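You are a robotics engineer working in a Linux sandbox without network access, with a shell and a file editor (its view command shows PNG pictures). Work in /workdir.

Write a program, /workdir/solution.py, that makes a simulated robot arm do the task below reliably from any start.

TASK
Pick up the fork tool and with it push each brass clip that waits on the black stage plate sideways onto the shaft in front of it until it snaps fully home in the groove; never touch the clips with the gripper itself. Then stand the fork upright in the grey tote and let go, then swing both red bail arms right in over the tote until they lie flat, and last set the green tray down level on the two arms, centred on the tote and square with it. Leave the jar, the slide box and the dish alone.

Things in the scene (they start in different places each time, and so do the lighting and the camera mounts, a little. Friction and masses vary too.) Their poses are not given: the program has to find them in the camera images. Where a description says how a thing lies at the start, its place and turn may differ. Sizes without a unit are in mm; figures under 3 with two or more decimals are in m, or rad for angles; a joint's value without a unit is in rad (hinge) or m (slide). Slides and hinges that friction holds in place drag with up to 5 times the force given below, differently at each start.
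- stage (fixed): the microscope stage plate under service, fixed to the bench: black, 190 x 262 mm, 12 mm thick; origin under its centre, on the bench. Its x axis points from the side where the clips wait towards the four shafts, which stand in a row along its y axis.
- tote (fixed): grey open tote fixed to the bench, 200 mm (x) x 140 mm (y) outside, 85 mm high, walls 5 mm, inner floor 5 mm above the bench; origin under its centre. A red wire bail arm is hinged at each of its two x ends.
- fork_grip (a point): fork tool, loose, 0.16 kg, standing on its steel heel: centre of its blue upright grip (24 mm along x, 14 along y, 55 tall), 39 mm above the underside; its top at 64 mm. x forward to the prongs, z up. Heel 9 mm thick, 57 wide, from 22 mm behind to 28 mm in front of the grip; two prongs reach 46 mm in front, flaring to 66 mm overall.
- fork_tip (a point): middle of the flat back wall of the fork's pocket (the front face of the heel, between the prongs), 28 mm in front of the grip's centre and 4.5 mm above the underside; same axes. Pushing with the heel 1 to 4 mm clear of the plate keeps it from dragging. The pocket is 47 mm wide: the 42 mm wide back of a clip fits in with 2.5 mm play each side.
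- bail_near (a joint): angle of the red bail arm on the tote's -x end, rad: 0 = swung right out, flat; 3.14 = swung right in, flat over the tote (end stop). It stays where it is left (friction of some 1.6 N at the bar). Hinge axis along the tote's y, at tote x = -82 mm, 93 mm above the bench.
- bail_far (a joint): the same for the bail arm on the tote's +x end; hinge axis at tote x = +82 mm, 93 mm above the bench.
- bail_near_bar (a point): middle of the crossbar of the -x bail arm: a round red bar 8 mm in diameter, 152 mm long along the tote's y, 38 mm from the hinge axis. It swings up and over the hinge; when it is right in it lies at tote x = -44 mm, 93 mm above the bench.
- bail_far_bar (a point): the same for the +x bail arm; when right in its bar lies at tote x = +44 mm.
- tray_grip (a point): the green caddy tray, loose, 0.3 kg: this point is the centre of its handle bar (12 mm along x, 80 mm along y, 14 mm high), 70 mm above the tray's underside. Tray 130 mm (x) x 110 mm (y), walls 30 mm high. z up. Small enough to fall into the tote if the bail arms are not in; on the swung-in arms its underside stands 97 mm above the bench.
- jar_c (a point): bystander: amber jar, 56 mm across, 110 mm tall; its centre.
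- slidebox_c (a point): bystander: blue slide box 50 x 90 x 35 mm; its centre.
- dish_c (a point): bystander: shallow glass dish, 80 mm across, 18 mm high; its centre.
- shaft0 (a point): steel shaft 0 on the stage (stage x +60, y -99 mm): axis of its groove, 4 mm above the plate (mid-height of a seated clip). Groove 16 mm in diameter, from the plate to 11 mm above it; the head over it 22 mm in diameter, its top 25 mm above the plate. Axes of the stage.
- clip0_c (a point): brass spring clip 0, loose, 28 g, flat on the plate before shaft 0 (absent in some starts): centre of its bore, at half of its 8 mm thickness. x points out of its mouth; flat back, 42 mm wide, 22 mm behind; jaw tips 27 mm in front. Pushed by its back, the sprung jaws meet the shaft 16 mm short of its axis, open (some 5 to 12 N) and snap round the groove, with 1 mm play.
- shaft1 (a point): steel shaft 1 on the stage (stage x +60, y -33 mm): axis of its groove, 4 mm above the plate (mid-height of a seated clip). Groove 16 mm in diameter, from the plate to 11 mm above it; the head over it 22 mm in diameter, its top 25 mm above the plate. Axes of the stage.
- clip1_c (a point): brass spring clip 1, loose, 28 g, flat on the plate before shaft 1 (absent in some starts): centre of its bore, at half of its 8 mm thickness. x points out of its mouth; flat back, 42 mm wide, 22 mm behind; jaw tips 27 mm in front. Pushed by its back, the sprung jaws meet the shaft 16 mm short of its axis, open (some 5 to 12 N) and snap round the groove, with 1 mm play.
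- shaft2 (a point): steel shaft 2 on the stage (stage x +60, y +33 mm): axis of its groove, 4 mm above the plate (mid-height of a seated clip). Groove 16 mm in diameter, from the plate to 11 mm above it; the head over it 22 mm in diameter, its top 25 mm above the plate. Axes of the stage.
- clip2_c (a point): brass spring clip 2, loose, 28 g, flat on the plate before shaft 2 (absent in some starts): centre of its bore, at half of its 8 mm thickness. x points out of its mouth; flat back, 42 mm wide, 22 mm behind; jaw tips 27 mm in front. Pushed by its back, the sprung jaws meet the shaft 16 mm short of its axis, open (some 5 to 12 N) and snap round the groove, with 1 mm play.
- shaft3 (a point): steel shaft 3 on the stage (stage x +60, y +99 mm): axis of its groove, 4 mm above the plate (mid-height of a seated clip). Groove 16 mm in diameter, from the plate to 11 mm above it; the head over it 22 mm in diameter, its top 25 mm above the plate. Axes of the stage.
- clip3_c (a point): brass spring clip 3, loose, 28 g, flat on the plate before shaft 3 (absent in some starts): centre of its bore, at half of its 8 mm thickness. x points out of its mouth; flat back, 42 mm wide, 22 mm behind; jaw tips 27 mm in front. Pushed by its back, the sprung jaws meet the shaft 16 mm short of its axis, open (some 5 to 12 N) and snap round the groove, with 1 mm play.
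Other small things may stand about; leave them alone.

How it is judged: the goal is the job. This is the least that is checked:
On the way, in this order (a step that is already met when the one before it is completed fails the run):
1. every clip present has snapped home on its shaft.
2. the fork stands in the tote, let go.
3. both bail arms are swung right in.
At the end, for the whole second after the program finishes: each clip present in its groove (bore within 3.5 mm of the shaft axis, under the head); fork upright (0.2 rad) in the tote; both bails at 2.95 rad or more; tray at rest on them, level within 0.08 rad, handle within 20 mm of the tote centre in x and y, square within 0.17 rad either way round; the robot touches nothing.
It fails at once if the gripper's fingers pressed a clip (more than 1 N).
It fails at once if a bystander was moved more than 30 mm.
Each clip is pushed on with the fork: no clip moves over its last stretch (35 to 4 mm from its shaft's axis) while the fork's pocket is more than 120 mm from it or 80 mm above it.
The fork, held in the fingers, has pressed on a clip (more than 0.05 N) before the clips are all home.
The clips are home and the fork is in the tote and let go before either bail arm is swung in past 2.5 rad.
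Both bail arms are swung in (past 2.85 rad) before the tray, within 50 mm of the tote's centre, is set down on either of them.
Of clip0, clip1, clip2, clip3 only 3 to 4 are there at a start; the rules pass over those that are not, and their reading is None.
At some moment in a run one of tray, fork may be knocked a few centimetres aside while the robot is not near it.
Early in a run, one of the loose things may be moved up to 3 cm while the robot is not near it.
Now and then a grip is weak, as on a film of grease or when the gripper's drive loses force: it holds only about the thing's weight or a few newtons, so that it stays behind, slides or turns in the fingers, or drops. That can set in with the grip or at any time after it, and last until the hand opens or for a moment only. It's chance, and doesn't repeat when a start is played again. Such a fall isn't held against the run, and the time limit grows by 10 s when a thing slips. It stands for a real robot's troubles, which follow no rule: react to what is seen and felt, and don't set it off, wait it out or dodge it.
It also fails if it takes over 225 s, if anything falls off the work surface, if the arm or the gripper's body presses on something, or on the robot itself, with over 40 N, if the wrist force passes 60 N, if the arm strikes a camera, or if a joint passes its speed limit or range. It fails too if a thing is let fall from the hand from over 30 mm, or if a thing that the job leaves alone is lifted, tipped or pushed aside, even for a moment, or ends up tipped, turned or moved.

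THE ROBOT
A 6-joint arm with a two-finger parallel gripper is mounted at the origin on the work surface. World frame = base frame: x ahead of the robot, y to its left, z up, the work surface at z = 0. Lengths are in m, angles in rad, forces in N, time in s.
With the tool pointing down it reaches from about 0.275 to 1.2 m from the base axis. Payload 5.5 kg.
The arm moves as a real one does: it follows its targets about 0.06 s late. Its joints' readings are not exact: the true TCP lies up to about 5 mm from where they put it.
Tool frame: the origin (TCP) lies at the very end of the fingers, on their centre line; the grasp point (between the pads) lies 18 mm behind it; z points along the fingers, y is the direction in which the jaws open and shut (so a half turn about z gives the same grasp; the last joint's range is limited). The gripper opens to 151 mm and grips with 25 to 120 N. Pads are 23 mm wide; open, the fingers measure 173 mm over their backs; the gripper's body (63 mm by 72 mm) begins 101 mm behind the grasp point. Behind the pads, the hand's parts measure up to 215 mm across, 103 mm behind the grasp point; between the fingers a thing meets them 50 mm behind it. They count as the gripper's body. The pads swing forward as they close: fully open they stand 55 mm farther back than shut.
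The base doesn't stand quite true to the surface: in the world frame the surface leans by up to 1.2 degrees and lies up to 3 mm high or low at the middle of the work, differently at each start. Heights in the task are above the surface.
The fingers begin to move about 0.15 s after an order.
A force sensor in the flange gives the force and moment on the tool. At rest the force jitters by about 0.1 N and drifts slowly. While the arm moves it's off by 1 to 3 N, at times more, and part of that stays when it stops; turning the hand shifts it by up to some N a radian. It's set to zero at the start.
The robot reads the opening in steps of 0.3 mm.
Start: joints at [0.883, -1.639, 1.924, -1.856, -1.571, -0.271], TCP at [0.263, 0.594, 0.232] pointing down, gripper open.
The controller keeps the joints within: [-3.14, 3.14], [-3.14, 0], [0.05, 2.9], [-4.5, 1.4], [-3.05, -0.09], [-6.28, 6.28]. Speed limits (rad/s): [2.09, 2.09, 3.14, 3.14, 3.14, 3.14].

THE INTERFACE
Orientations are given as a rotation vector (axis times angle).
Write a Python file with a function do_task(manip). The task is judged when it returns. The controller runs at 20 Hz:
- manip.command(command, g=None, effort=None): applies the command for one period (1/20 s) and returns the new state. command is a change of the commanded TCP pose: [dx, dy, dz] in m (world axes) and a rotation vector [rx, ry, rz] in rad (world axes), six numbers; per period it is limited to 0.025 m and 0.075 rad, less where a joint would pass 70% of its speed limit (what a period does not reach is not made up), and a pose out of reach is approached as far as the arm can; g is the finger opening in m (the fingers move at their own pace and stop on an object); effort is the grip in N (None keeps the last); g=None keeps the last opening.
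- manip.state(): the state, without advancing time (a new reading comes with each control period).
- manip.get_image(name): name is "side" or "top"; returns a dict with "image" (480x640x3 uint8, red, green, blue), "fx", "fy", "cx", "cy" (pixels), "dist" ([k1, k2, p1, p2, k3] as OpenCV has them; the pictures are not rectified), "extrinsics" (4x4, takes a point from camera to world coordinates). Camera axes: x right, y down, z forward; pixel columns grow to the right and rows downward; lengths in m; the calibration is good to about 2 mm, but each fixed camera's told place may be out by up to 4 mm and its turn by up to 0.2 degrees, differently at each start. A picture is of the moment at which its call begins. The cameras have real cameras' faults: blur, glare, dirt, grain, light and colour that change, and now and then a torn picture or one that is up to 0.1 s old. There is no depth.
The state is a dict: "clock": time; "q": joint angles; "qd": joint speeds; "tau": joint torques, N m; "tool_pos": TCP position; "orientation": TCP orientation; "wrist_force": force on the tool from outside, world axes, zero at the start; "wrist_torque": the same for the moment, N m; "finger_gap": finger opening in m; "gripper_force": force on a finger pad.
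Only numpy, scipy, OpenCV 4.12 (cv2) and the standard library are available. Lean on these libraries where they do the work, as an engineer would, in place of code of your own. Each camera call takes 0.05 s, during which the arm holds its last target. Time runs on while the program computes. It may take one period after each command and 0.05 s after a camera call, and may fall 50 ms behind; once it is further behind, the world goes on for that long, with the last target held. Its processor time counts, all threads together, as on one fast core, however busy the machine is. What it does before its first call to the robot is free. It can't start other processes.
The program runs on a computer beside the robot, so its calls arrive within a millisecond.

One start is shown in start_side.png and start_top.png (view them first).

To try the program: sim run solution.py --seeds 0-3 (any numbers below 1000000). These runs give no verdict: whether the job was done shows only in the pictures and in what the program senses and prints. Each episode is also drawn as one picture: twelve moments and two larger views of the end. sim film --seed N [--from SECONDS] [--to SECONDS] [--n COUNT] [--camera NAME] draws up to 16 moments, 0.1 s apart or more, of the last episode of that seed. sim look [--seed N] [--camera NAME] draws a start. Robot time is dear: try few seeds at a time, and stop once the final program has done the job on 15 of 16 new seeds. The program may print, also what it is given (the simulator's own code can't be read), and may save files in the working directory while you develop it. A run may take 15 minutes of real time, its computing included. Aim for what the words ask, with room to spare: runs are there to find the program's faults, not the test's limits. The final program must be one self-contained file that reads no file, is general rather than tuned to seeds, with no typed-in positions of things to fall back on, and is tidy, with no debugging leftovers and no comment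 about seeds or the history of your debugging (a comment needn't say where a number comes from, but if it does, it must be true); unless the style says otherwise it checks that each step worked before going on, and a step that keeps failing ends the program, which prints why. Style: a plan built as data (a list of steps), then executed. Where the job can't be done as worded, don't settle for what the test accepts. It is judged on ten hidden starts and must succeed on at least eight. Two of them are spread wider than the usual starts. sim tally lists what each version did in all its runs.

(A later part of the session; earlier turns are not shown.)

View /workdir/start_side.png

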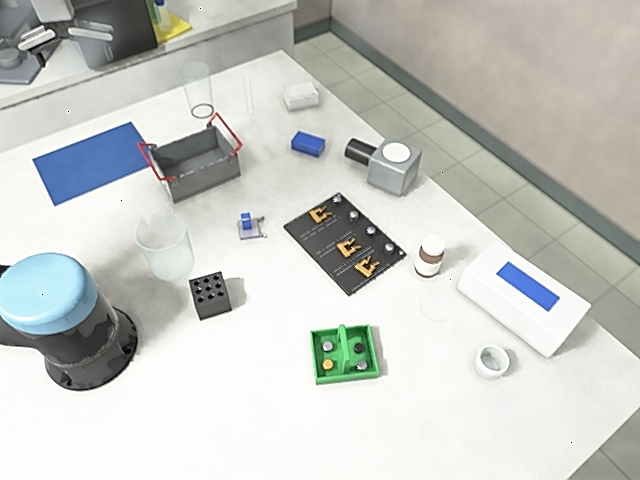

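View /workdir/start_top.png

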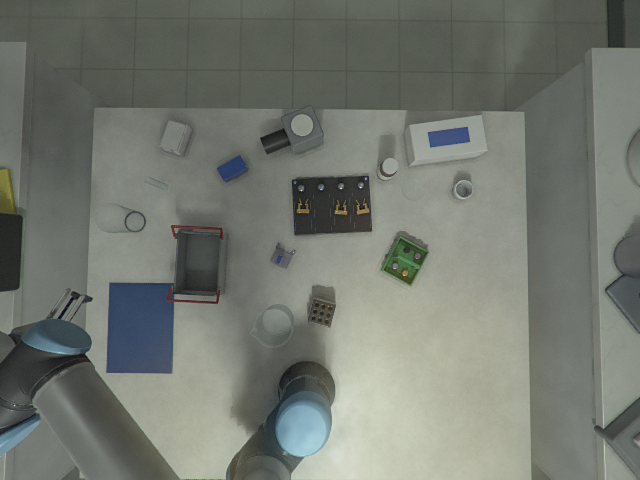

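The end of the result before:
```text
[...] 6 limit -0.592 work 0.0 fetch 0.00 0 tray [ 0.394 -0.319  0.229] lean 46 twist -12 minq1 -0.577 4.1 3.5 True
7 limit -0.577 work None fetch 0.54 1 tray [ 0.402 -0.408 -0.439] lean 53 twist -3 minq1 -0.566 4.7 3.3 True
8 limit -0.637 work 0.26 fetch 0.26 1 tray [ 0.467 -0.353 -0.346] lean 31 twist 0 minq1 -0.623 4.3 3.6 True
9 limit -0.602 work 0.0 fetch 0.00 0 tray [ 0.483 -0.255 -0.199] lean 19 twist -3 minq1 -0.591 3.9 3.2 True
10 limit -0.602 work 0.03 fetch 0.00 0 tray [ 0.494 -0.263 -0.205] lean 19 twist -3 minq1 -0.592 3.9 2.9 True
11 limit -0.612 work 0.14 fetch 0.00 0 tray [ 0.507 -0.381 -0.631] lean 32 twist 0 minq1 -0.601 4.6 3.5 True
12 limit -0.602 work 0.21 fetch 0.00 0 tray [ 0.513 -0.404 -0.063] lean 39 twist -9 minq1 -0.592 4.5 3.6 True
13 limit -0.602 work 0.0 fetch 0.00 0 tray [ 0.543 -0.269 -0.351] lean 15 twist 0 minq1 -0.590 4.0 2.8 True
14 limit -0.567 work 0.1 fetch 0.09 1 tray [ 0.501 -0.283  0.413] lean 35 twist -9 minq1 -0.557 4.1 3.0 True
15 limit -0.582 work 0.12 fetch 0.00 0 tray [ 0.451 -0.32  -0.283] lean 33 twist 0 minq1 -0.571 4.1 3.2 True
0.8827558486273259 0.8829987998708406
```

```bash
cd /workdir && sim run solution.py --seeds 100-103 2>&1 | tee f_100.txt; sim tally | tail -2
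```

```text
seed 100: ran (125.53 s, 1.73 s of it while the program computed)
  peaks (forces smoothed over 0.04 s; joint_speed as a share of its limit): {'wrist_N': 39.95, 'joint_speed': 0.4}
  printed:
       0.2 s  survey the bench: clips [0, 1, 2, 3], bails at 0.55 and 0.09 rad, the base may turn to -0.59 rad
       0.2 s  find the fork: at (432.9, -170.2) mm, turned 0.10 rad
       0.2 s  check the fork's place: at (432.9, -170.2) mm, turned 0.10 rad
      10.4 s  pick up the fork: held, leaning 0.28 rad
      24.5 s  feel the stage: felt (2.4, 2.9, -0.3) mm from where it was seen
      34.3 s  seat clip 3: stop felt +0.9 mm from where it should be, clip seen (-0.6, 0.8) mm from the shaft
      44.1 s  seat clip 2: stop felt +1.2 mm from where it should be, clip seen (-0.0, 1.6) mm from the shaft
      54.0 s  seat clip 1: stop felt +1.5 mm from where it should be, clip seen (-0.1, 1.7) mm from the shaft
      63.8 s  seat clip 0: stop felt +1.9 mm from where it should be, clip seen (0.1, 0.4) mm from the shaft
      67.6 s  check the clips: clips [0, 1, 2, 3] are seen home
      76.5 s  stand the fork in the tote: floor felt: True, fork seen standing: True
      89.0 s  swing the near bail in: from 0.55 rad to its stop, with at most 23 N on the way
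     101.3 s  swing the far bail in: from 0.09 rad to its stop, with at most 24 N on the way
     103.1 s  check the bails: seen at 3.11 and 3.18 rad
     113.2 s  pick up the tray: taken at (472.1, -318.7, 4.2) mm, leaning 0.68 rad, twisted -0.16 rad
     121.6 s  set the tray on the bails: bails felt +2.5 mm from their height
     123.5 s  check the tray: (0.1, -2.0, -0.7) mm from its place, turned -0.00 rad, tilted 0.00 rad
     123.5 s  the job is done
seed 101: ran (133.36 s, 1.61 s of it while the program computed)
  peaks (forces smoothed over 0.04 s; joint_speed as a share of its limit): {'wrist_N': 28.78, 'joint_speed': 0.53}
  printed:
       0.2 s  survey the bench: clips [0, 1, 2], bails at 0.18 and 0.51 rad, the base may turn to -0.61 rad
       0.2 s  find the fork: at (417.9, -177.7) mm, turned 0.52 rad
      16.4 s  bring the fork within reach: moved to (465.6, -91.9) mm, leaning 0.26 rad
      20.4 s  check the fork's place: at (468.3, -95.0) mm, turned -0.05 rad
      29.1 s  pick up the fork: held, leaning 0.07 rad
      41.7 s  feel the stage: felt (-0.9, -3.8, 1.6) mm from where it was seen
      51.2 s  seat clip 2: stop felt +1.9 mm from where it should be, clip seen (1.2, 1.0) mm from the shaft
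      61.4 s  seat clip 1: stop felt +2.0 mm from where it should be, clip seen (1.7, 1.1) mm from the shaft
      71.7 s  seat clip 0: stop felt +2.1 mm from where it should be, clip seen (1.4, 3.1) mm from the shaft
      75.9 s  check the clips: clips [0, 1, 2] are seen home
      84.5 s  stand the fork in the tote: floor felt: True, fork seen standing: True
      96.7 s  swing the near bail in: from 0.18 rad to its stop, with at most 16 N on the way
     108.5 s  swing the far bail in: from 0.51 rad to its stop, with at most 14 N on the way
     110.3 s  check the bails: seen at 3.21 and 3.16 rad
     120.5 s  pick up the tray: taken at (426.7, -351.9, 0.9) mm, leaning 0.68 rad, twisted -0.10 rad
     129.4 s  set the tray on the bails: bails felt +1.8 mm from their height
     131.4 s  check the tray: (1.6, -1.5, -0.2) mm from its place, turned 0.01 rad, tilted 0.00 rad
     131.4 s  the job is done
seed 102: ran (115.77 s, 1.52 s of it while the program computed)
  peaks (forces smoothed over 0.04 s; joint_speed as a share of its limit): {'wrist_N': 35.88, 'joint_speed': 0.5}
  printed:
       0.2 s  survey the bench: clips [0, 2, 3], bails at 0.48 and 0.70 rad, the base may turn to -3.14 rad
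       0.2 s  find the fork: at (364.1, -225.5) mm, turned -0.26 rad
       0.2 s  check the fork's place: at (364.1, -225.5) mm, turned -0.26 rad
      10.9 s  pick up the fork: held, leaning 0.00 rad
      23.9 s  feel the stage: felt (0.3, -3.5, 1.7) mm from where it was seen
      33.3 s  seat clip 3: stop felt +1.0 mm from where it should be, clip seen (3.0, -0.9) mm from the shaft
      43.3 s  seat clip 2: stop felt +1.4 mm from where it should be, clip seen (2.8, -0.5) mm from the shaft
      54.1 s  seat clip 0: stop felt +2.1 mm from where it should be, clip seen (1.3, -0.4) mm from the shaft
      59.1 s  check the clips: clips [0, 2, 3] are seen home
      67.5 s  stand the fork in the tote: floor felt: True, fork seen standing: True
      79.9 s  swing the near bail in: from 0.48 rad to its stop, with at most 15 N on the way
      91.4 s  swing the far bail in: from 0.70 rad to its stop, with at most 23 N on the way
      93.0 s  check the bails: seen at 3.09 and 3.07 rad
     103.3 s  pick up the tray: taken at (415.5, -447.8, -0.1) mm, leaning 0.00 rad, twisted 0.00 rad
     112.3 s  set the tray on the bails: bails felt +4.5 mm from their height
     113.8 s  check the tray: (0.1, -6.5, 0.0) mm from its place, turned 0.01 rad, tilted 0.00 rad
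     113.8 s  the job is done
seed 103: ran (122.68 s, 1.58 s of it while the program computed)
  peaks (forces smoothed over 0.04 s; joint_speed as a share of its limit): {'wrist_N': 34.33, 'joint_speed': 0.51}
  printed:
       0.2 s  survey the bench: clips [1, 2, 3], bails at 0.30 and 0.34 rad, the base may turn to -3.14 rad
       0.2 s  find the fork: at (535.9, -166.5) mm, turned -0.63 rad
       0.2 s  check the fork's place: at (535.9, -166.5) mm, turned -0.63 rad
      10.4 s  pick up the fork: held, leaning 0.00 rad
      24.0 s  feel the stage: felt (0.4, -2.5, 1.1) mm from where it was seen
      34.1 s  seat clip 3: stop felt +1.2 mm from where it should be, clip seen (-0.6, 0.6) mm from the shaft
      44.4 s  seat clip 2: stop felt +1.4 mm from where it should be, clip seen (-0.7, 1.8) mm from the shaft
      54.6 s  seat clip 1: stop felt +1.9 mm from where it should be, clip seen (0.3, 0.6) mm from the shaft
      57.9 s  check the clips: clips [1, 2, 3] are seen home
      66.6 s  stand the fork in the tote: floor felt: True, fork seen standing: True
      79.0 s  swing the near bail in: from 0.30 rad to its stop, with at most 22 N on the way
      91.1 s  swing the far bail in: from 0.34 rad to its stop, with at most 20 N on the way
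      92.8 s  check the bails: seen at 3.10 and 3.07 rad
      97.0 s  pick up the tray FAILED: the tray is no longer where it was seen; resuming at 'pick up the tray'
     111.1 s  pick up the tray: taken at (385.3, -197.7, -1.2) mm, leaning 0.00 rad, twisted 0.00 rad
     118.9 s  set the tray on the bails: bails felt +0.3 mm from their height
     120.7 s  check the tray: (-1.2, -0.2, 3.6) mm from its place, turned 0.01 rad, tilted 0.00 rad
     120.7 s  the job is done
seed 100 drawn, picture: /workdir/pics/film_43_100.png
seed 101 drawn, picture: /workdir/pics/film_43_101.png
seed 102 drawn, picture: /workdir/pics/film_43_102.png
seed 103 drawn, picture: /workdir/pics/film_43_103.png
4 run
version 12, i1.py: 1 runs, on seeds 13; peak wrist force 49 N, highest fall 120 mm, largest shift of a thing to be left alone 0 mm
version 13, solution.py as it stands: 4 runs, on seeds 100-103; peak wrist force 40 N, highest fall 0 mm, largest shift of a thing to be left alone 0 mm
```

View /workdir/pics/film_43_100.png

View /workdir/pics/film_43_101.png

View /workdir/pics/film_43_102.png

View /workdir/pics/film_43_103.png

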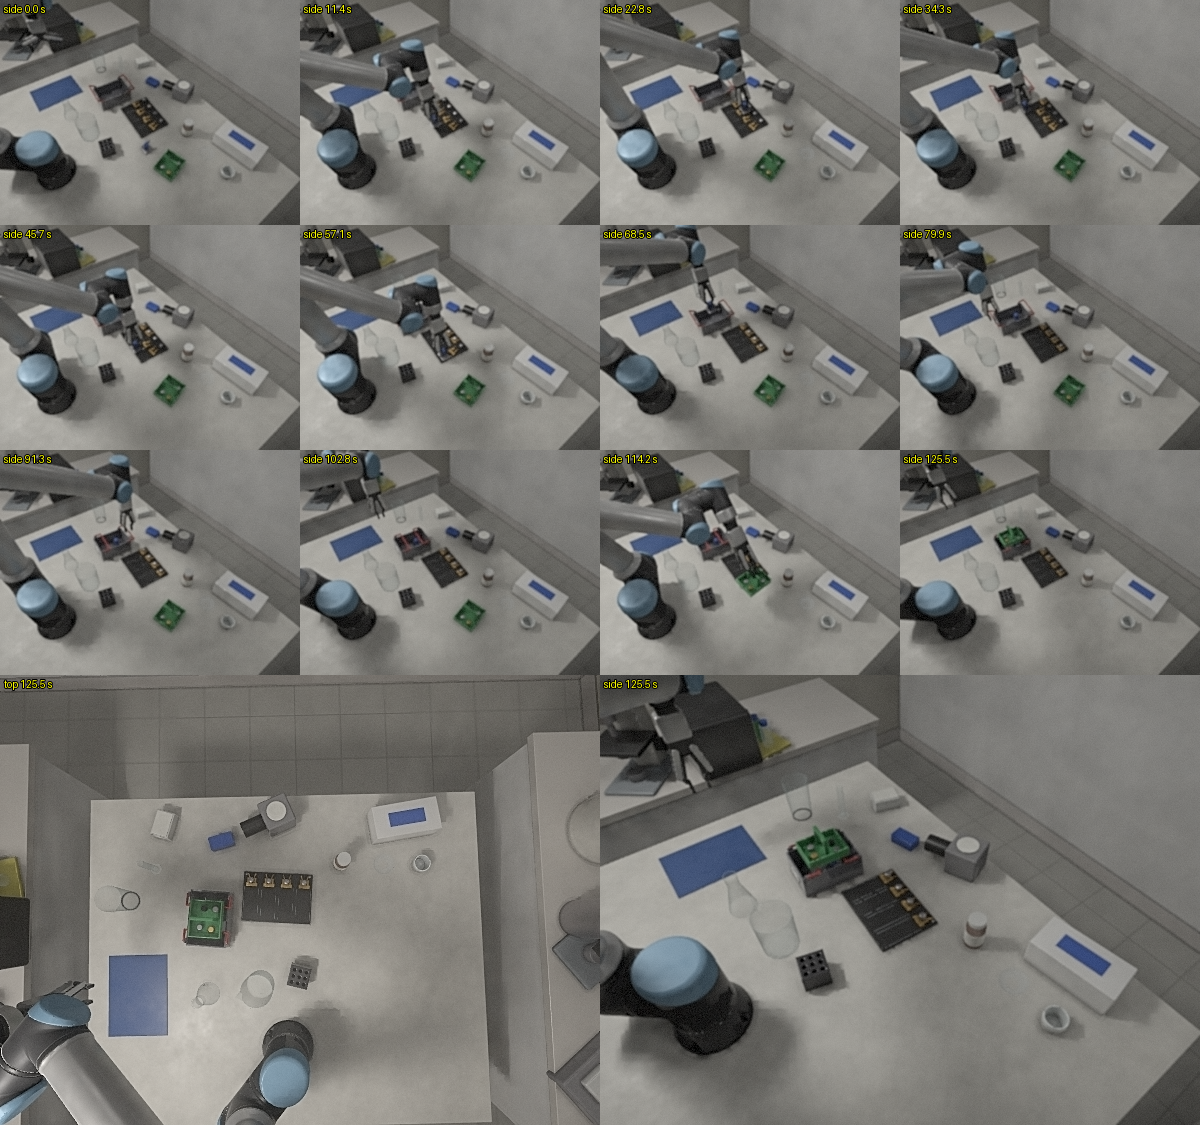

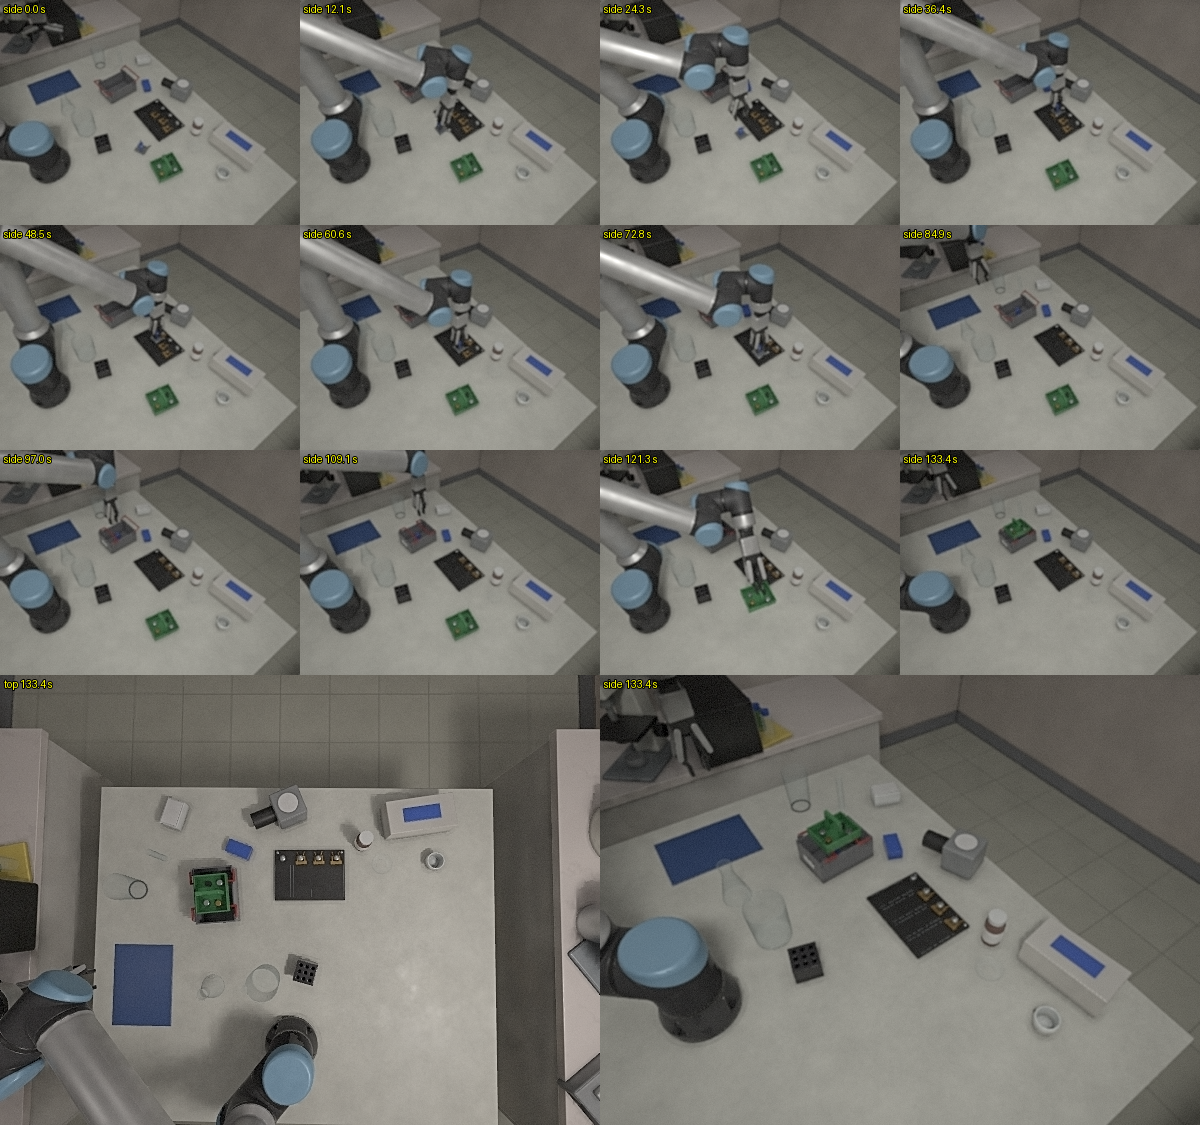

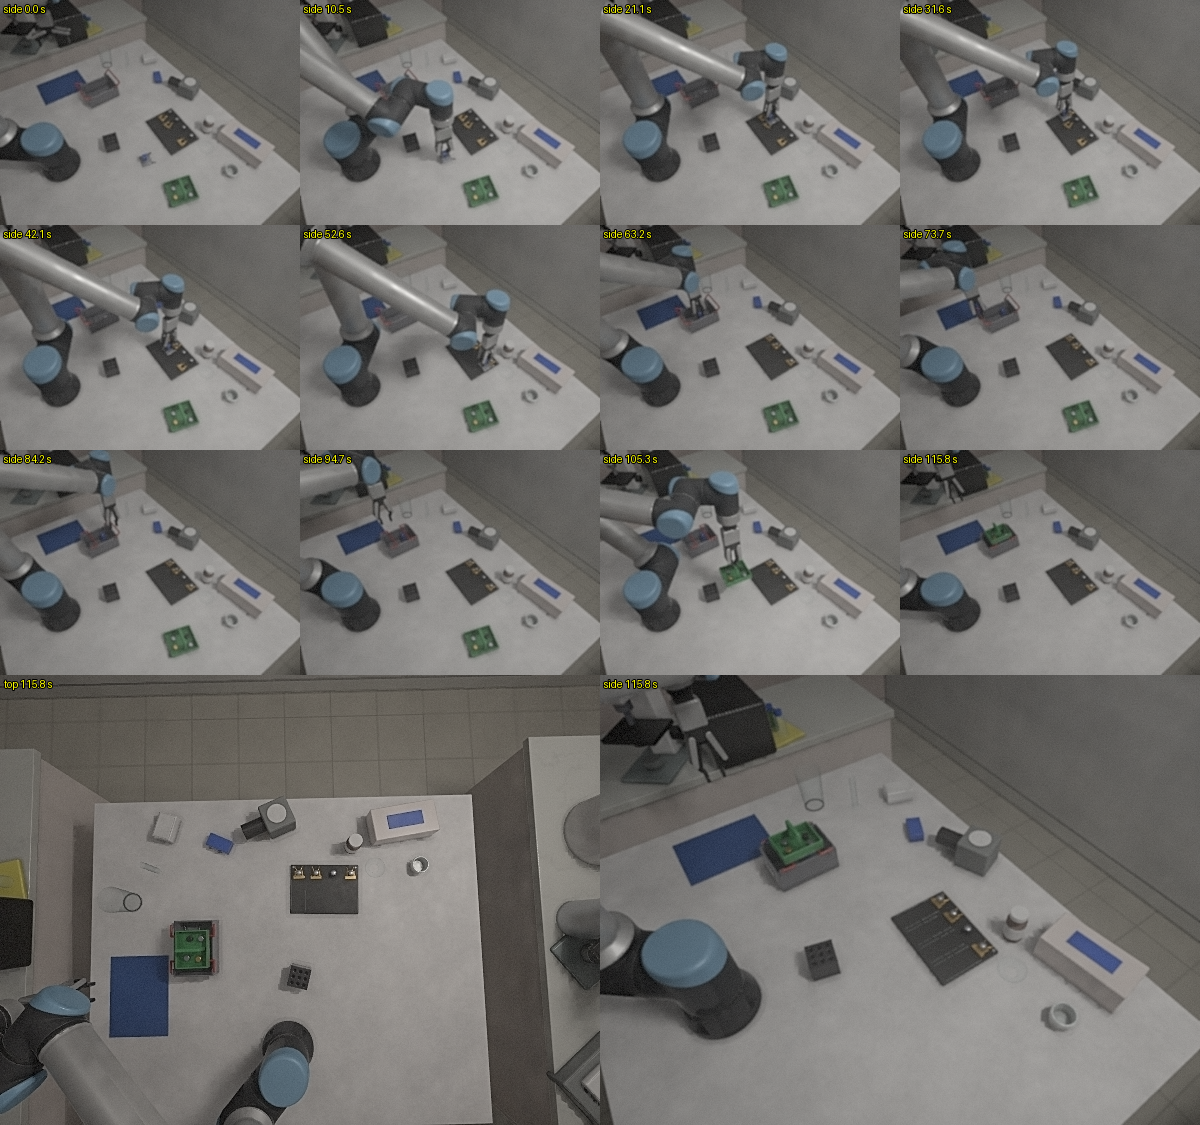

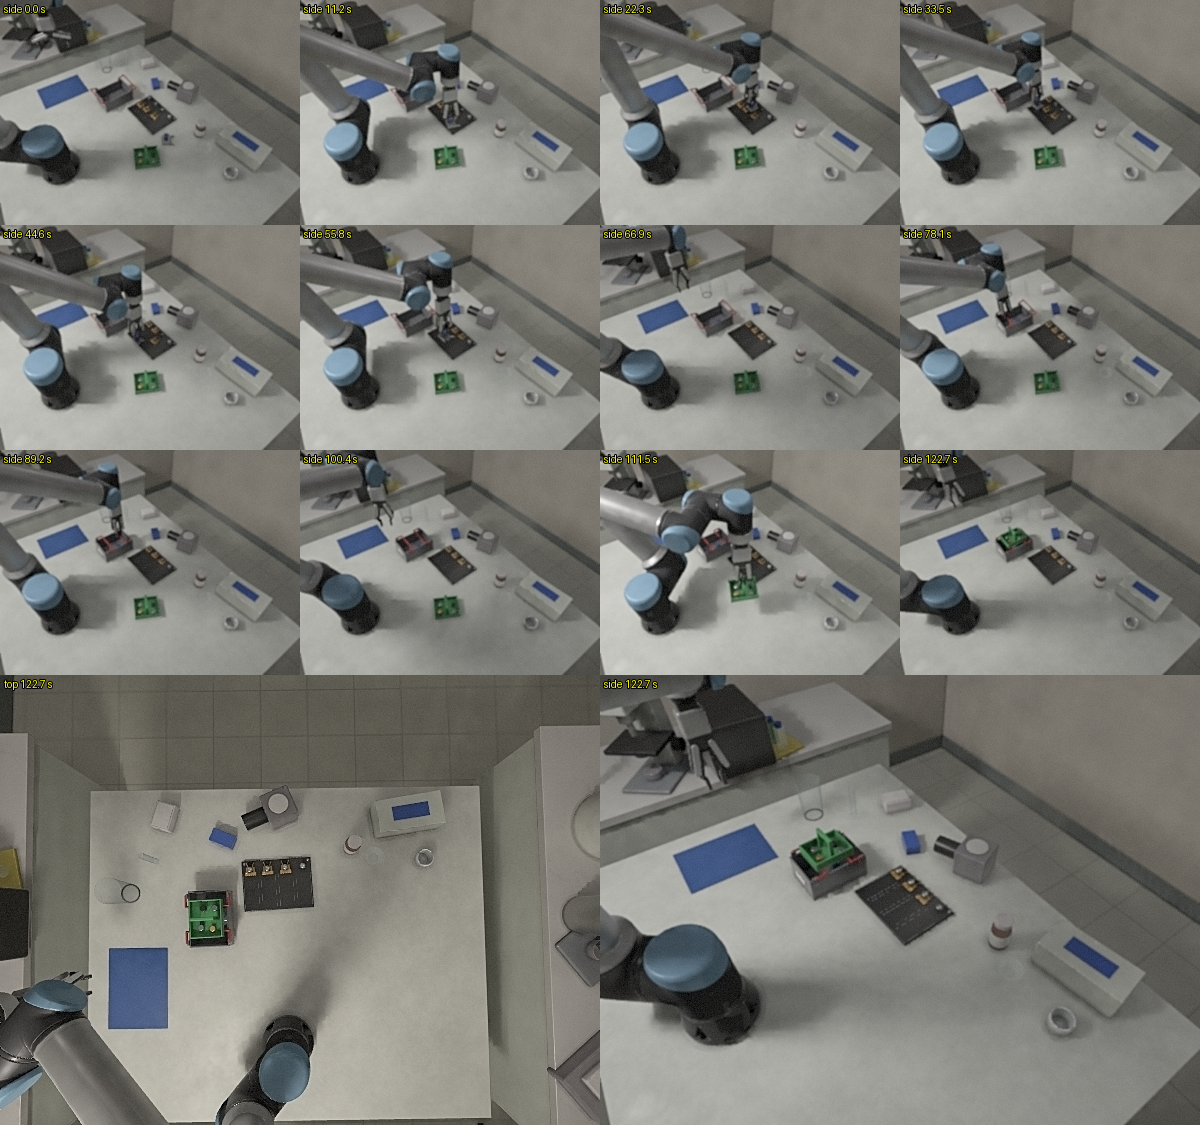

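```bash
cd /workdir && sim run solution.py --seeds 104-107 2>&1 | tee f_104.txt; sim tally | tail -1
```

```text
seed 104: ran (115.92 s, 1.62 s of it while the program computed)
  peaks (forces smoothed over 0.04 s; joint_speed as a share of its limit): {'wrist_N': 34.41, 'joint_speed': 0.5}
  printed:
       0.2 s  survey the bench: clips [0, 1, 3], bails at 0.69 and 0.55 rad, the base may turn to -3.14 rad
       0.2 s  find the fork: at (407.2, -178.6) mm, turned -0.21 rad
       0.2 s  check the fork's place: at (407.2, -178.6) mm, turned -0.21 rad
      10.4 s  pick up the fork: held, leaning 0.00 rad
      24.0 s  feel the stage: felt (6.5, -4.0, 0.9) mm from where it was seen
      33.8 s  seat clip 3: stop felt +0.9 mm from where it should be, clip seen (0.2, -2.2) mm from the shaft
      44.7 s  seat clip 1: stop felt +1.6 mm from where it should be, clip seen (0.4, 0.0) mm from the shaft
      55.0 s  seat clip 0: stop felt +1.8 mm from where it should be, clip seen (0.5, 0.5) mm from the shaft
      59.1 s  check the clips: clips [0, 1, 3] are seen home
      67.9 s  stand the fork in the tote: floor felt: True, fork seen standing: True
      80.1 s  swing the near bail in: from 0.69 rad to its stop, with at most 15 N on the way
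      91.6 s  swing the far bail in: from 0.55 rad to its stop, with at most 22 N on the way
      93.4 s  check the bails: seen at 3.09 and 3.11 rad
     103.4 s  pick up the tray: taken at (449.8, -387.4, -2.2) mm, leaning 0.00 rad, twisted 0.00 rad
     111.9 s  set the tray on the bails: bails felt +0.2 mm from their height
     113.9 s  check the tray: (-0.4, -5.3, 0.0) mm from its place, turned 0.01 rad, tilted 0.00 rad
     113.9 s  the job is done
seed 105: ran (200.4 s, 2.45 s of it while the program computed)
  peaks (forces smoothed over 0.04 s; joint_speed as a share of its limit): {'wrist_N': 16.74, 'joint_speed': 0.39}
  printed:
       0.2 s  survey the bench: clips [0, 1, 3], bails at 0.54 and 0.44 rad, the base may turn to -0.59 rad
       0.2 s  find the fork: at (468.1, -173.0) mm, turned 0.37 rad
       0.2 s  check the fork's place: at (468.1, -173.0) mm, turned 0.37 rad
      10.9 s  pick up the fork: held, leaning 0.30 rad
      24.8 s  feel the stage: felt (-1.3, 0.2, -0.6) mm from where it was seen
      34.5 s  seat clip 3: stop felt +0.4 mm from where it should be, clip seen (3.4, -0.2) mm from the shaft
      45.2 s  seat clip 1: stop felt +1.6 mm from where it should be, clip seen (3.2, 0.5) mm from the shaft
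      55.3 s  seat clip 0: stop felt +2.1 mm from where it should be, clip seen (2.5, 0.5) mm from the shaft
      59.4 s  check the clips FAILED: clips [2] are not home; resuming at 'feel the stage'
      74.8 s  feel the stage: felt (-0.1, 0.1, -0.7) mm from where it was seen
      85.3 s  seat clip 2 FAILED: the fork gave way in the fingers; resuming at 'find the fork'
      92.1 s  find the fork: at (550.0, 73.5) mm, turned -0.05 rad
      92.1 s  check the fork's place: at (550.0, 73.5) mm, turned -0.05 rad
     100.2 s  pick up the fork: held, leaning 0.00 rad
     112.8 s  feel the stage: felt (-0.6, 2.4, 1.1) mm from where it was seen
     123.3 s  seat clip 2 FAILED: the fork gave way in the fingers; resuming at 'find the fork'
     130.1 s  find the fork: at (550.1, 71.7) mm, turned 0.00 rad
     130.1 s  check the fork's place: at (550.1, 71.7) mm, turned 0.00 rad
     138.2 s  pick up the fork: held, leaning 0.00 rad
     150.8 s  feel the stage: felt (-0.6, 1.7, 1.1) mm from where it was seen
     161.3 s  seat clip 2 FAILED: the fork gave way in the fingers; resuming at 'find the fork'
     168.1 s  find the fork: at (550.4, 72.2) mm, turned 0.00 rad
     168.1 s  check the fork's place: at (550.4, 72.2) mm, turned 0.00 rad
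     176.2 s  pick up the fork: held, leaning 0.00 rad
     188.6 s  feel the stage: felt (-1.0, 2.0, 5.0) mm from where it was seen
     199.1 s  giving up: 'seat clip 2' failed 4 times, at last because the fork gave way in the fingers
seed 106: ran (141.32 s, 1.47 s of it while the program computed)
  peaks (forces smoothed over 0.04 s; joint_speed as a share of its limit): {'wrist_N': 32.29, 'joint_speed': 0.5}
  printed:
       0.2 s  survey the bench: clips [0, 1, 3], bails at 0.31 and 0.71 rad, the base may turn to -3.14 rad
       0.2 s  find the fork: at (428.4, -217.7) mm, turned -1.15 rad
       0.2 s  check the fork's place: at (428.4, -217.7) mm, turned -1.15 rad
       9.1 s  pick up the fork FAILED: the grip is down to 4 N; resuming at 'find the fork'
      14.4 s  find the fork: at (430.0, -221.2) mm, turned -1.15 rad
      14.4 s  check the fork's place: at (430.0, -221.2) mm, turned -1.15 rad
      22.6 s  pick up the fork FAILED: the grip is down to 27 N; resuming at 'find the fork'
      27.9 s  find the fork: at (432.0, -224.5) mm, turned -1.15 rad
      27.9 s  check the fork's place: at (432.0, -224.5) mm, turned -1.15 rad
      37.0 s  pick up the fork: held, leaning 0.00 rad
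      50.5 s  feel the stage: felt (1.1, 0.6, 4.4) mm from where it was seen
      60.4 s  seat clip 3: stop felt +1.3 mm from where it should be, clip seen (1.3, 1.9) mm from the shaft
      71.6 s  seat clip 1: stop felt +1.9 mm from where it should be, clip seen (0.5, 2.4) mm from the shaft
      81.6 s  seat clip 0: stop felt +2.2 mm from where it should be, clip seen (0.6, 3.1) mm from the shaft
      85.6 s  check the clips: clips [0, 1, 3] are seen home
      93.8 s  stand the fork in the tote: floor felt: True, fork seen standing: False
     106.2 s  swing the near bail in: from 0.31 rad to its stop, with at most 22 N on the way
     117.6 s  swing the far bail in: from 0.71 rad to its stop, with at most 12 N on the way
     119.4 s  check the bails: seen at 3.18 and 3.16 rad
     129.4 s  pick up the tray: taken at (550.0, -386.2, 0.4) mm, leaning 0.00 rad, twisted 0.00 rad
     137.4 s  set the tray on the bails: bails felt +7.6 mm from their height
     139.3 s  check the tray: (0.2, -1.9, -1.4) mm from its place, turned 0.02 rad, tilted 0.00 rad
     139.3 s  the job is done
seed 107: ran (145.93 s, 1.38 s of it while the program computed)
  peaks (forces smoothed over 0.04 s; joint_speed as a share of its limit): {'wrist_N': 27.32, 'joint_speed': 0.51}
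  printed:
       0.2 s  survey the bench: clips [0, 1, 2, 3], bails at 0.26 and 0.39 rad, the base may turn to -0.64 rad
       0.2 s  find the fork: at (444.7, -31.3) mm, turned 1.10 rad
       0.2 s  check the fork's place: at (444.7, -31.3) mm, turned 1.10 rad
       9.8 s  pick up the fork: held, leaning 0.07 rad
      11.9 s  feel the stage FAILED: the grip is down to 33 N; resuming at 'find the fork'
      20.2 s  find the fork: at (547.3, -39.7) mm, turned 0.00 rad
      20.2 s  check the fork's place: at (547.3, -39.7) mm, turned 0.00 rad
      28.5 s  pick up the fork: held, leaning 0.07 rad
      41.4 s  feel the stage: felt (0.9, 0.1, 3.9) mm from where it was seen
      51.7 s  seat clip 3: stop felt +0.8 mm from where it should be, clip seen (-1.2, 0.4) mm from the shaft
      62.6 s  seat clip 2: stop felt +1.2 mm from where it should be, clip seen (-0.3, -0.3) mm from the shaft
      73.1 s  seat clip 1: stop felt +1.6 mm from where it should be, clip seen (1.6, 0.6) mm from the shaft
      83.4 s  seat clip 0: stop felt +1.8 mm from where it should be, clip seen (1.7, 0.7) mm from the shaft
      87.0 s  check the clips: clips [0, 1, 2, 3] are seen home
      95.6 s  stand the fork in the tote: floor felt: True, fork seen standing: True
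     108.8 s  swing the near bail in: from 0.26 rad to its stop, with at most 20 N on the way
     120.7 s  swing the far bail in: from 0.39 rad to its stop, with at most 12 N on the way
     122.6 s  check the bails: seen at 3.08 and 3.10 rad
     133.0 s  pick up the tray: taken at (553.5, -428.3, 5.2) mm, leaning 0.73 rad, twisted -0.21 rad
     141.5 s  set the tray on the bails: bails felt +4.4 mm from their height
     144.0 s  check the tray: (1.2, -1.4, -0.1) mm from its place, turned 0.01 rad, tilted 0.00 rad
     144.0 s  the job is done
seed 104 drawn, picture: /workdir/pics/film_47_104.png
seed 105 drawn, picture: /workdir/pics/film_47_105.png
seed 106 drawn, picture: /workdir/pics/film_47_106.png
seed 107 drawn, picture: /workdir/pics/film_47_107.png
4 run
version 13, solution.py as it stands: 8 runs, on seeds 100-107; peak wrist force 40 N, highest fall 0 mm, largest shift of a thing to be left alone 0 mm
```

View /workdir/pics/film_47_105.png

View /workdir/pics/film_47_106.png

View /workdir/pics/film_47_104.png

View /workdir/pics/film_47_107.png

```bash
cd /workdir && ls; ls data; cat q1.py; cat df.py; cat fake.py | head -60
```

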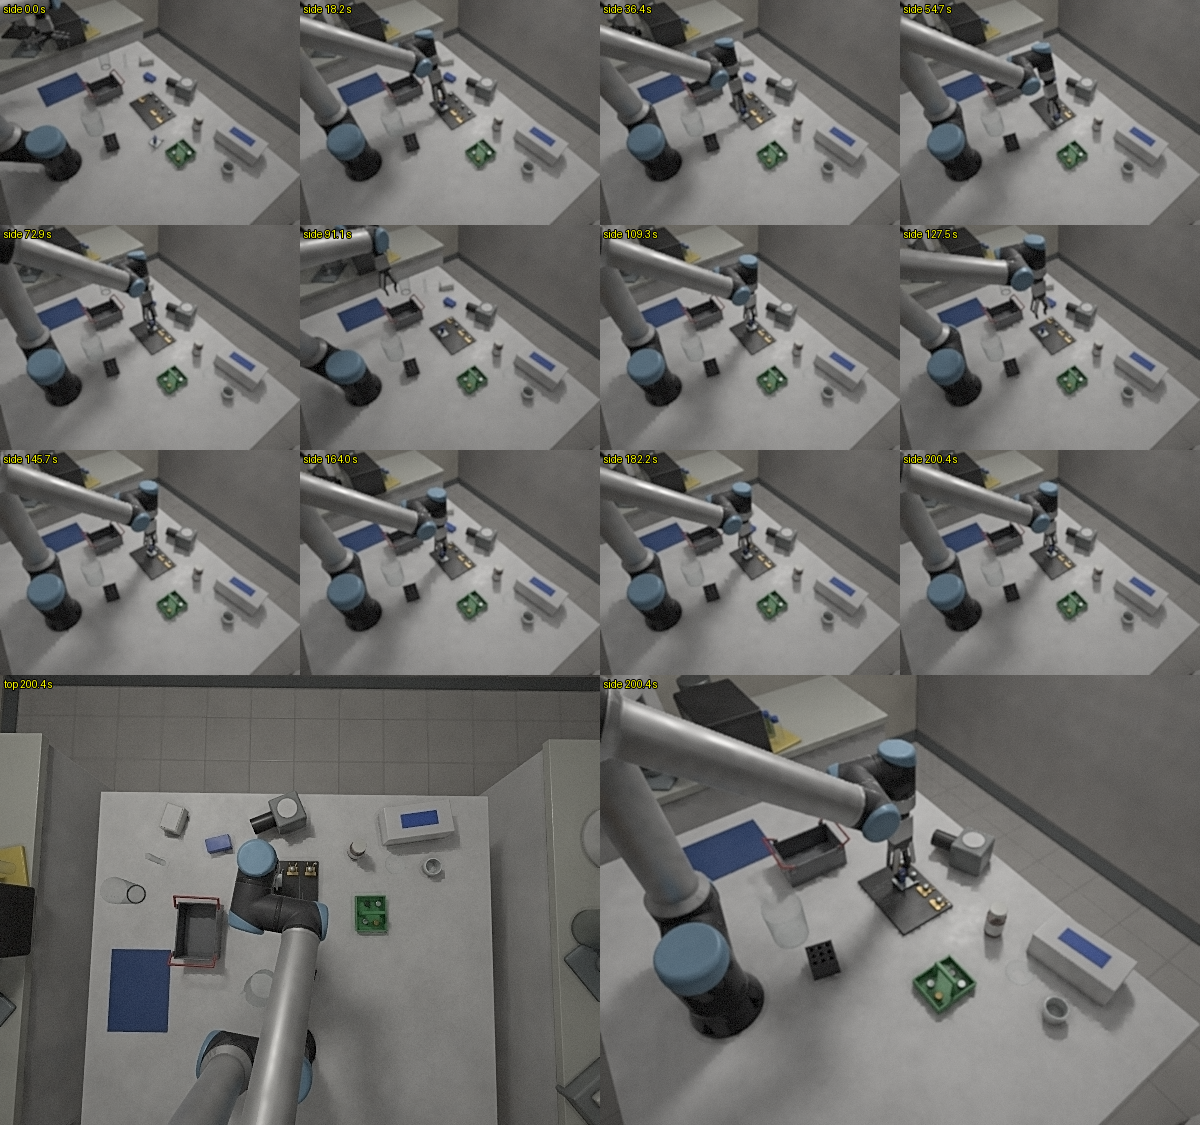

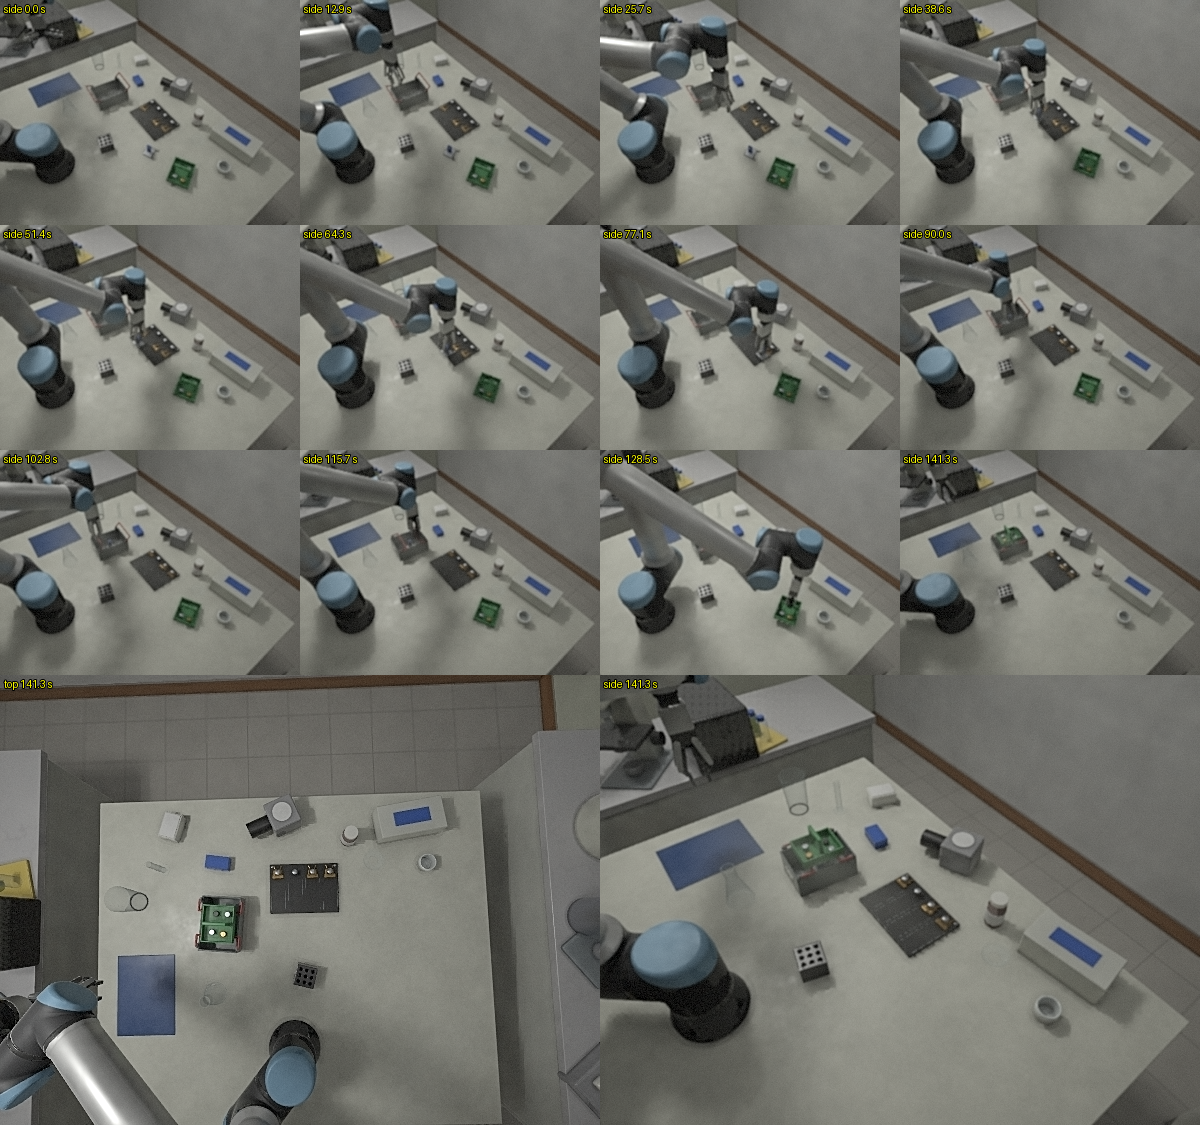

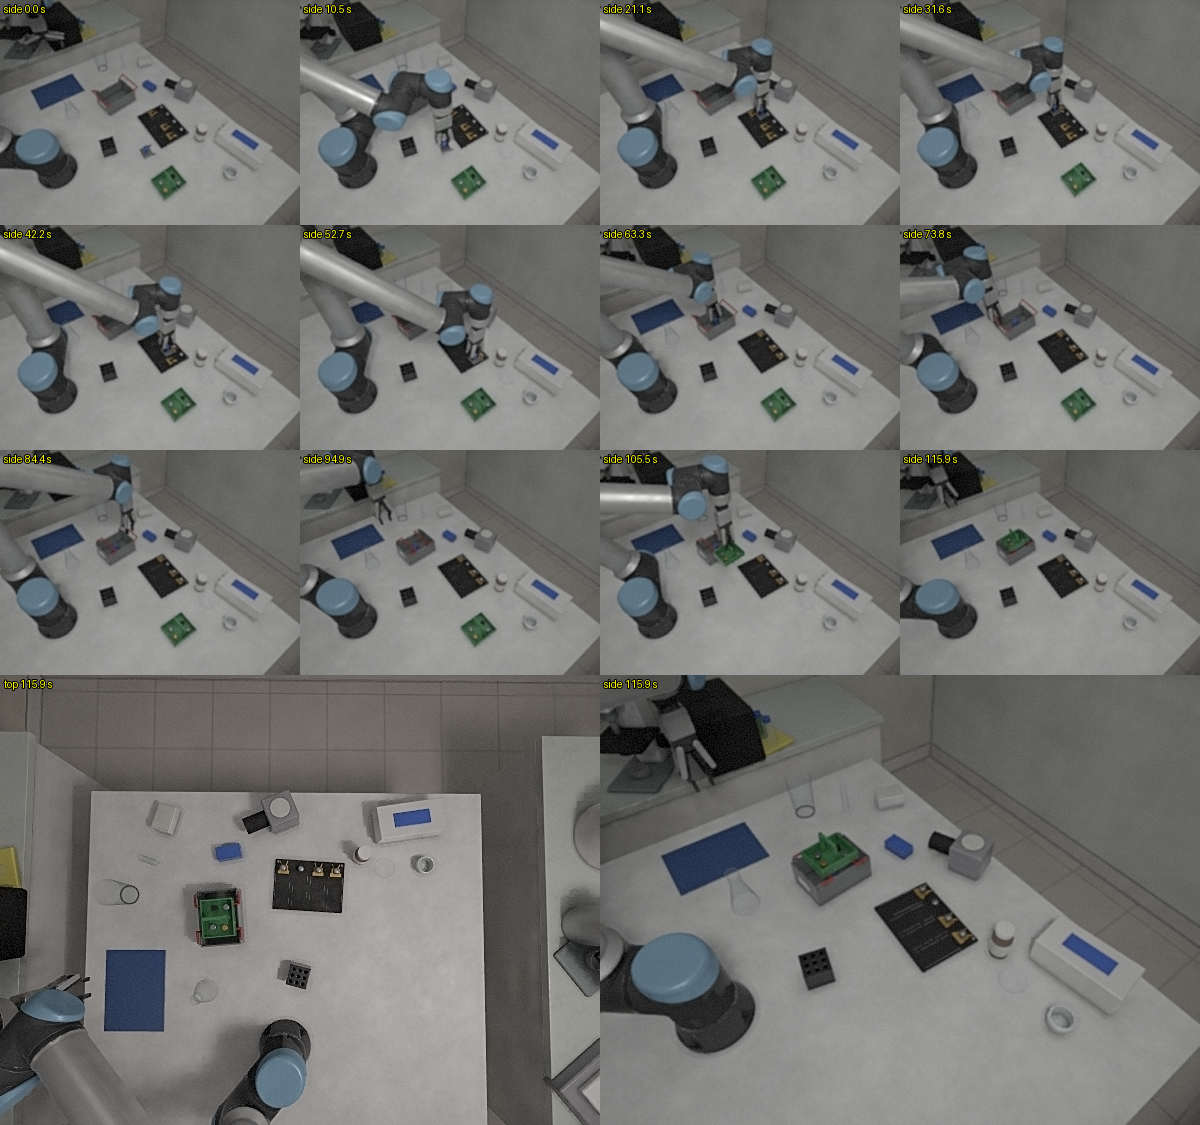

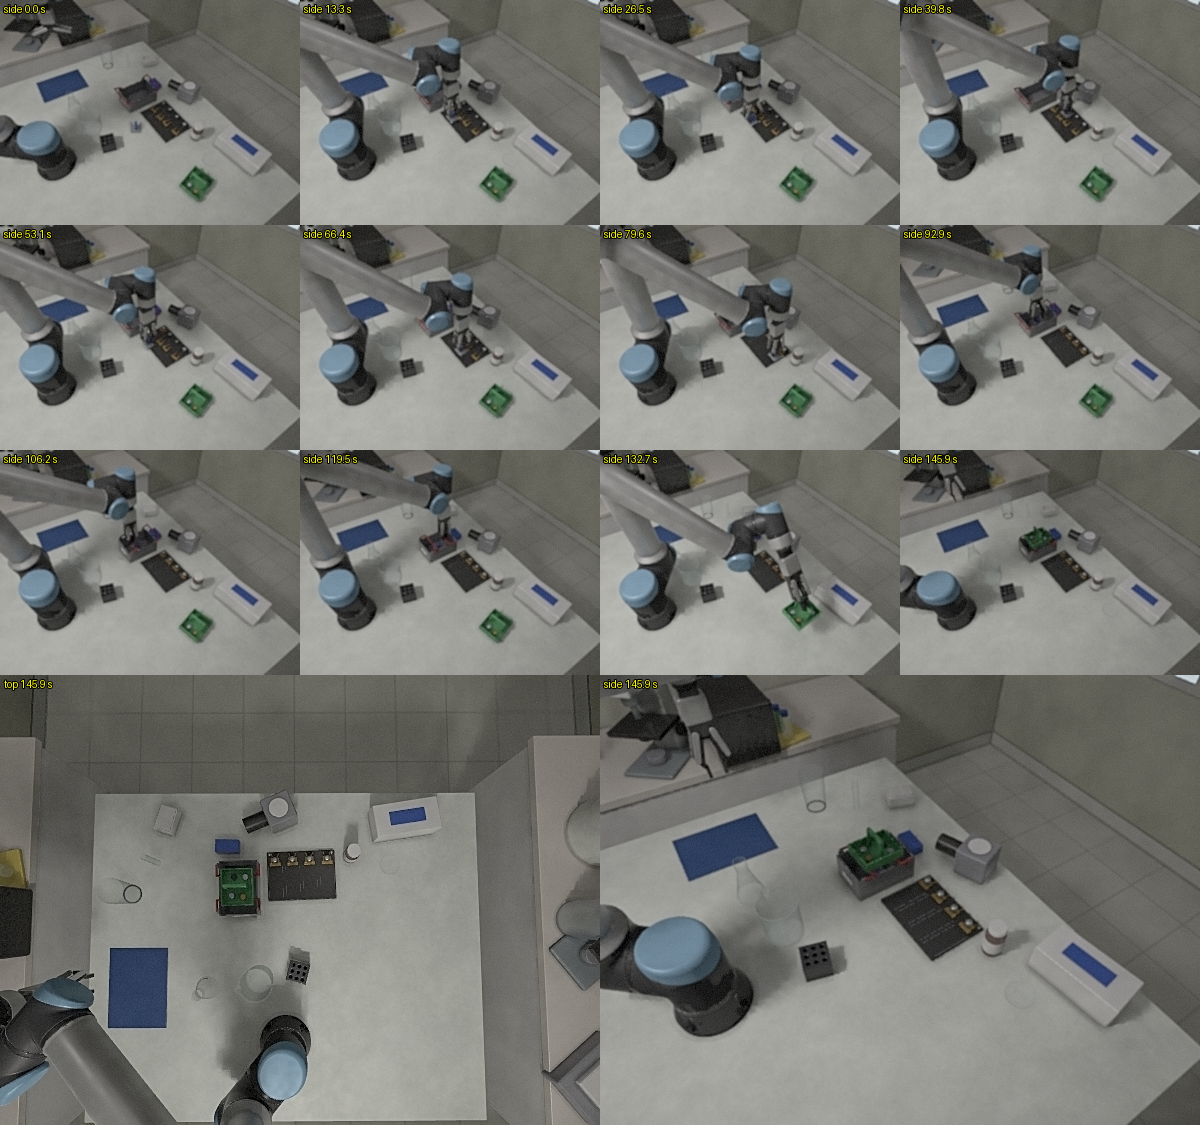

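```text
a.txt
b.txt
bk.py
c.txt
chk.py
data
dev.py
devtail.py
df.py
ends.py
exp1.py
f_100.txt
f_104.txt
fake.py
feat.py
grab.py
i1.py
i2.py
i3.py
inj.py
lg.py
m_side0.png
m_side1.png
m_top0.png
m_top1.png
o.txt
o_0-3.txt
o_1-2.txt
o_3.txt
o_4-11.txt
o_4.txt
o_7.txt
oi_13.txt
oi_14.txt
oi_15.txt
pics
pk.py
q1.py
run.sh
runi.sh
solution.py
start_side.png
start_top.png
t2.py
t3.py
t4.py
t5.py
t6.py
tr.py
tv.py
v1.py
v2.py
v_before_tidy.py
vis.py
z.png
z2.png
z3.png
zoom.py
exp1.pkl
run0.pkl
run1.pkl
run10.pkl
run11.pkl
run13.pkl
run14.pkl
run15.pkl
run2.pkl
run3.pkl
run4.pkl
run5.pkl
run6.pkl
run7.pkl
run8.pkl
run9.pkl
s0.pkl
s1.pkl
s10.pkl
s11.pkl
s12.pkl
s13.pkl
s14.pkl
s15.pkl
s2.pkl
s3.pkl
s4.pkl
s5.pkl
s6.pkl
s7.pkl
s8.pkl
s9.pkl
import pickle,sys,numpy as np
for s in sys.argv[1:]:
    log=pickle.load(open('/workdir/data/run%s.pkl'%s,'rb'))[0]; q=np.array([l['q'] for l in log]); print(s,q.min(0).round(2),q.max(0).round(2))
import pickle,cv2,numpy as np,sys
T=[]
def d(a,b,n):
    a=a.astype(np.float32);b=b.astype(np.float32)
    la,lb=[np.log(cv2.GaussianBlur(x.mean(2),(0,0),.8)+8) for x in (a,b)]
    e=la-lb; e-=cv2.GaussianBlur(e,(0,0),12)
    o=np.clip(128+e*700,0,255).astype(np.uint8)
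    cv2.putText(o,n,(5,25),0,.8,255,2); return o
for s in sys.argv[2:]:
    looks=pickle.load(open('data/run%s.pkl'%s,'rb'))[1]; k=int(sys.argv[1])
    T.append(d(*[cv2.imdecode(looks[i][1][k]['image'],1) for i in (0,-1)],s))
while len(T)%3: T.append(T[0]*0)
cv2.imwrite('z.png',np.vstack([np.hstack(T[i:i+3]) for i in range(0,len(T),3)]))
# kinematic dry run of the reach logic on the stored start pictures (no simulator time)
from tv import *
import solution as S
class M:
    def __init__(s,d): s.d=d; s.st=dict(d['state']); s.i=0; s.q1=[]; s.mx=0
    def state(s): return s.st
    def command(s,c,g=None,effort=None):
        c=np.array(c); assert np.linalg.norm(c[:3])<=.025 and np.linalg.norm(c[3:])<=.075,c
        R=Rotation.from_rotvec(c[3:])*Rotation.from_rotvec(s.st['orientation'])
        s.st=dict(s.st,tool_pos=s.st['tool_pos']+c[:3],orientation=R.as_rotvec(),clock=s.st['clock']+.05)
        s.q1.append(base_angle(s.st['tool_pos']-R.apply([0,0,.399]))); return s.st
    def get_image(s,n): s.i+=1; return s.d[n][(s.i//2)%6]
for k in range(16):
    d=pickle.load(open('data/s%d.pkl'%k,'rb')); m=M(d); j=Job(m); j.survey(); a=j.arm
    wl=j.working_lean(); g=j.fork_grip()
    f=min((a.lean_to_reach(g,j.fork.pose[3]+q*QUARTER),q) for q in range(4))
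    t=find_tray(j.fork.views,[0]); h=tilted(t,TRAY_HOLD*UP); y,l,tw=j.tray_grasp(h,t[3])
    a.move(np.r_[h[:2],.21],y,l); t1=m.st['clock']; a.move(np.r_[j.tote[:2],.21],j.tote[3]+QUARTER,speed=.3)
    print(k,'limit %.3f'%a.base_limit,'work',wl and round(wl,2),'fetch %.2f %d'%f,'tray',t[[0,1,3]],'lean %.0f twist %.0f'%(np.degrees(l),np.degrees(tw)),'minq1 %.3f'%min(m.q1),'%.1f %.1f'%(t1,m.st['clock']-t1),np.abs(a.actual-a.pos).max()<1e-4)
print(base_angle(d['state']['tool_pos']+[0,0,.399]),d['state']['q'][0])
```

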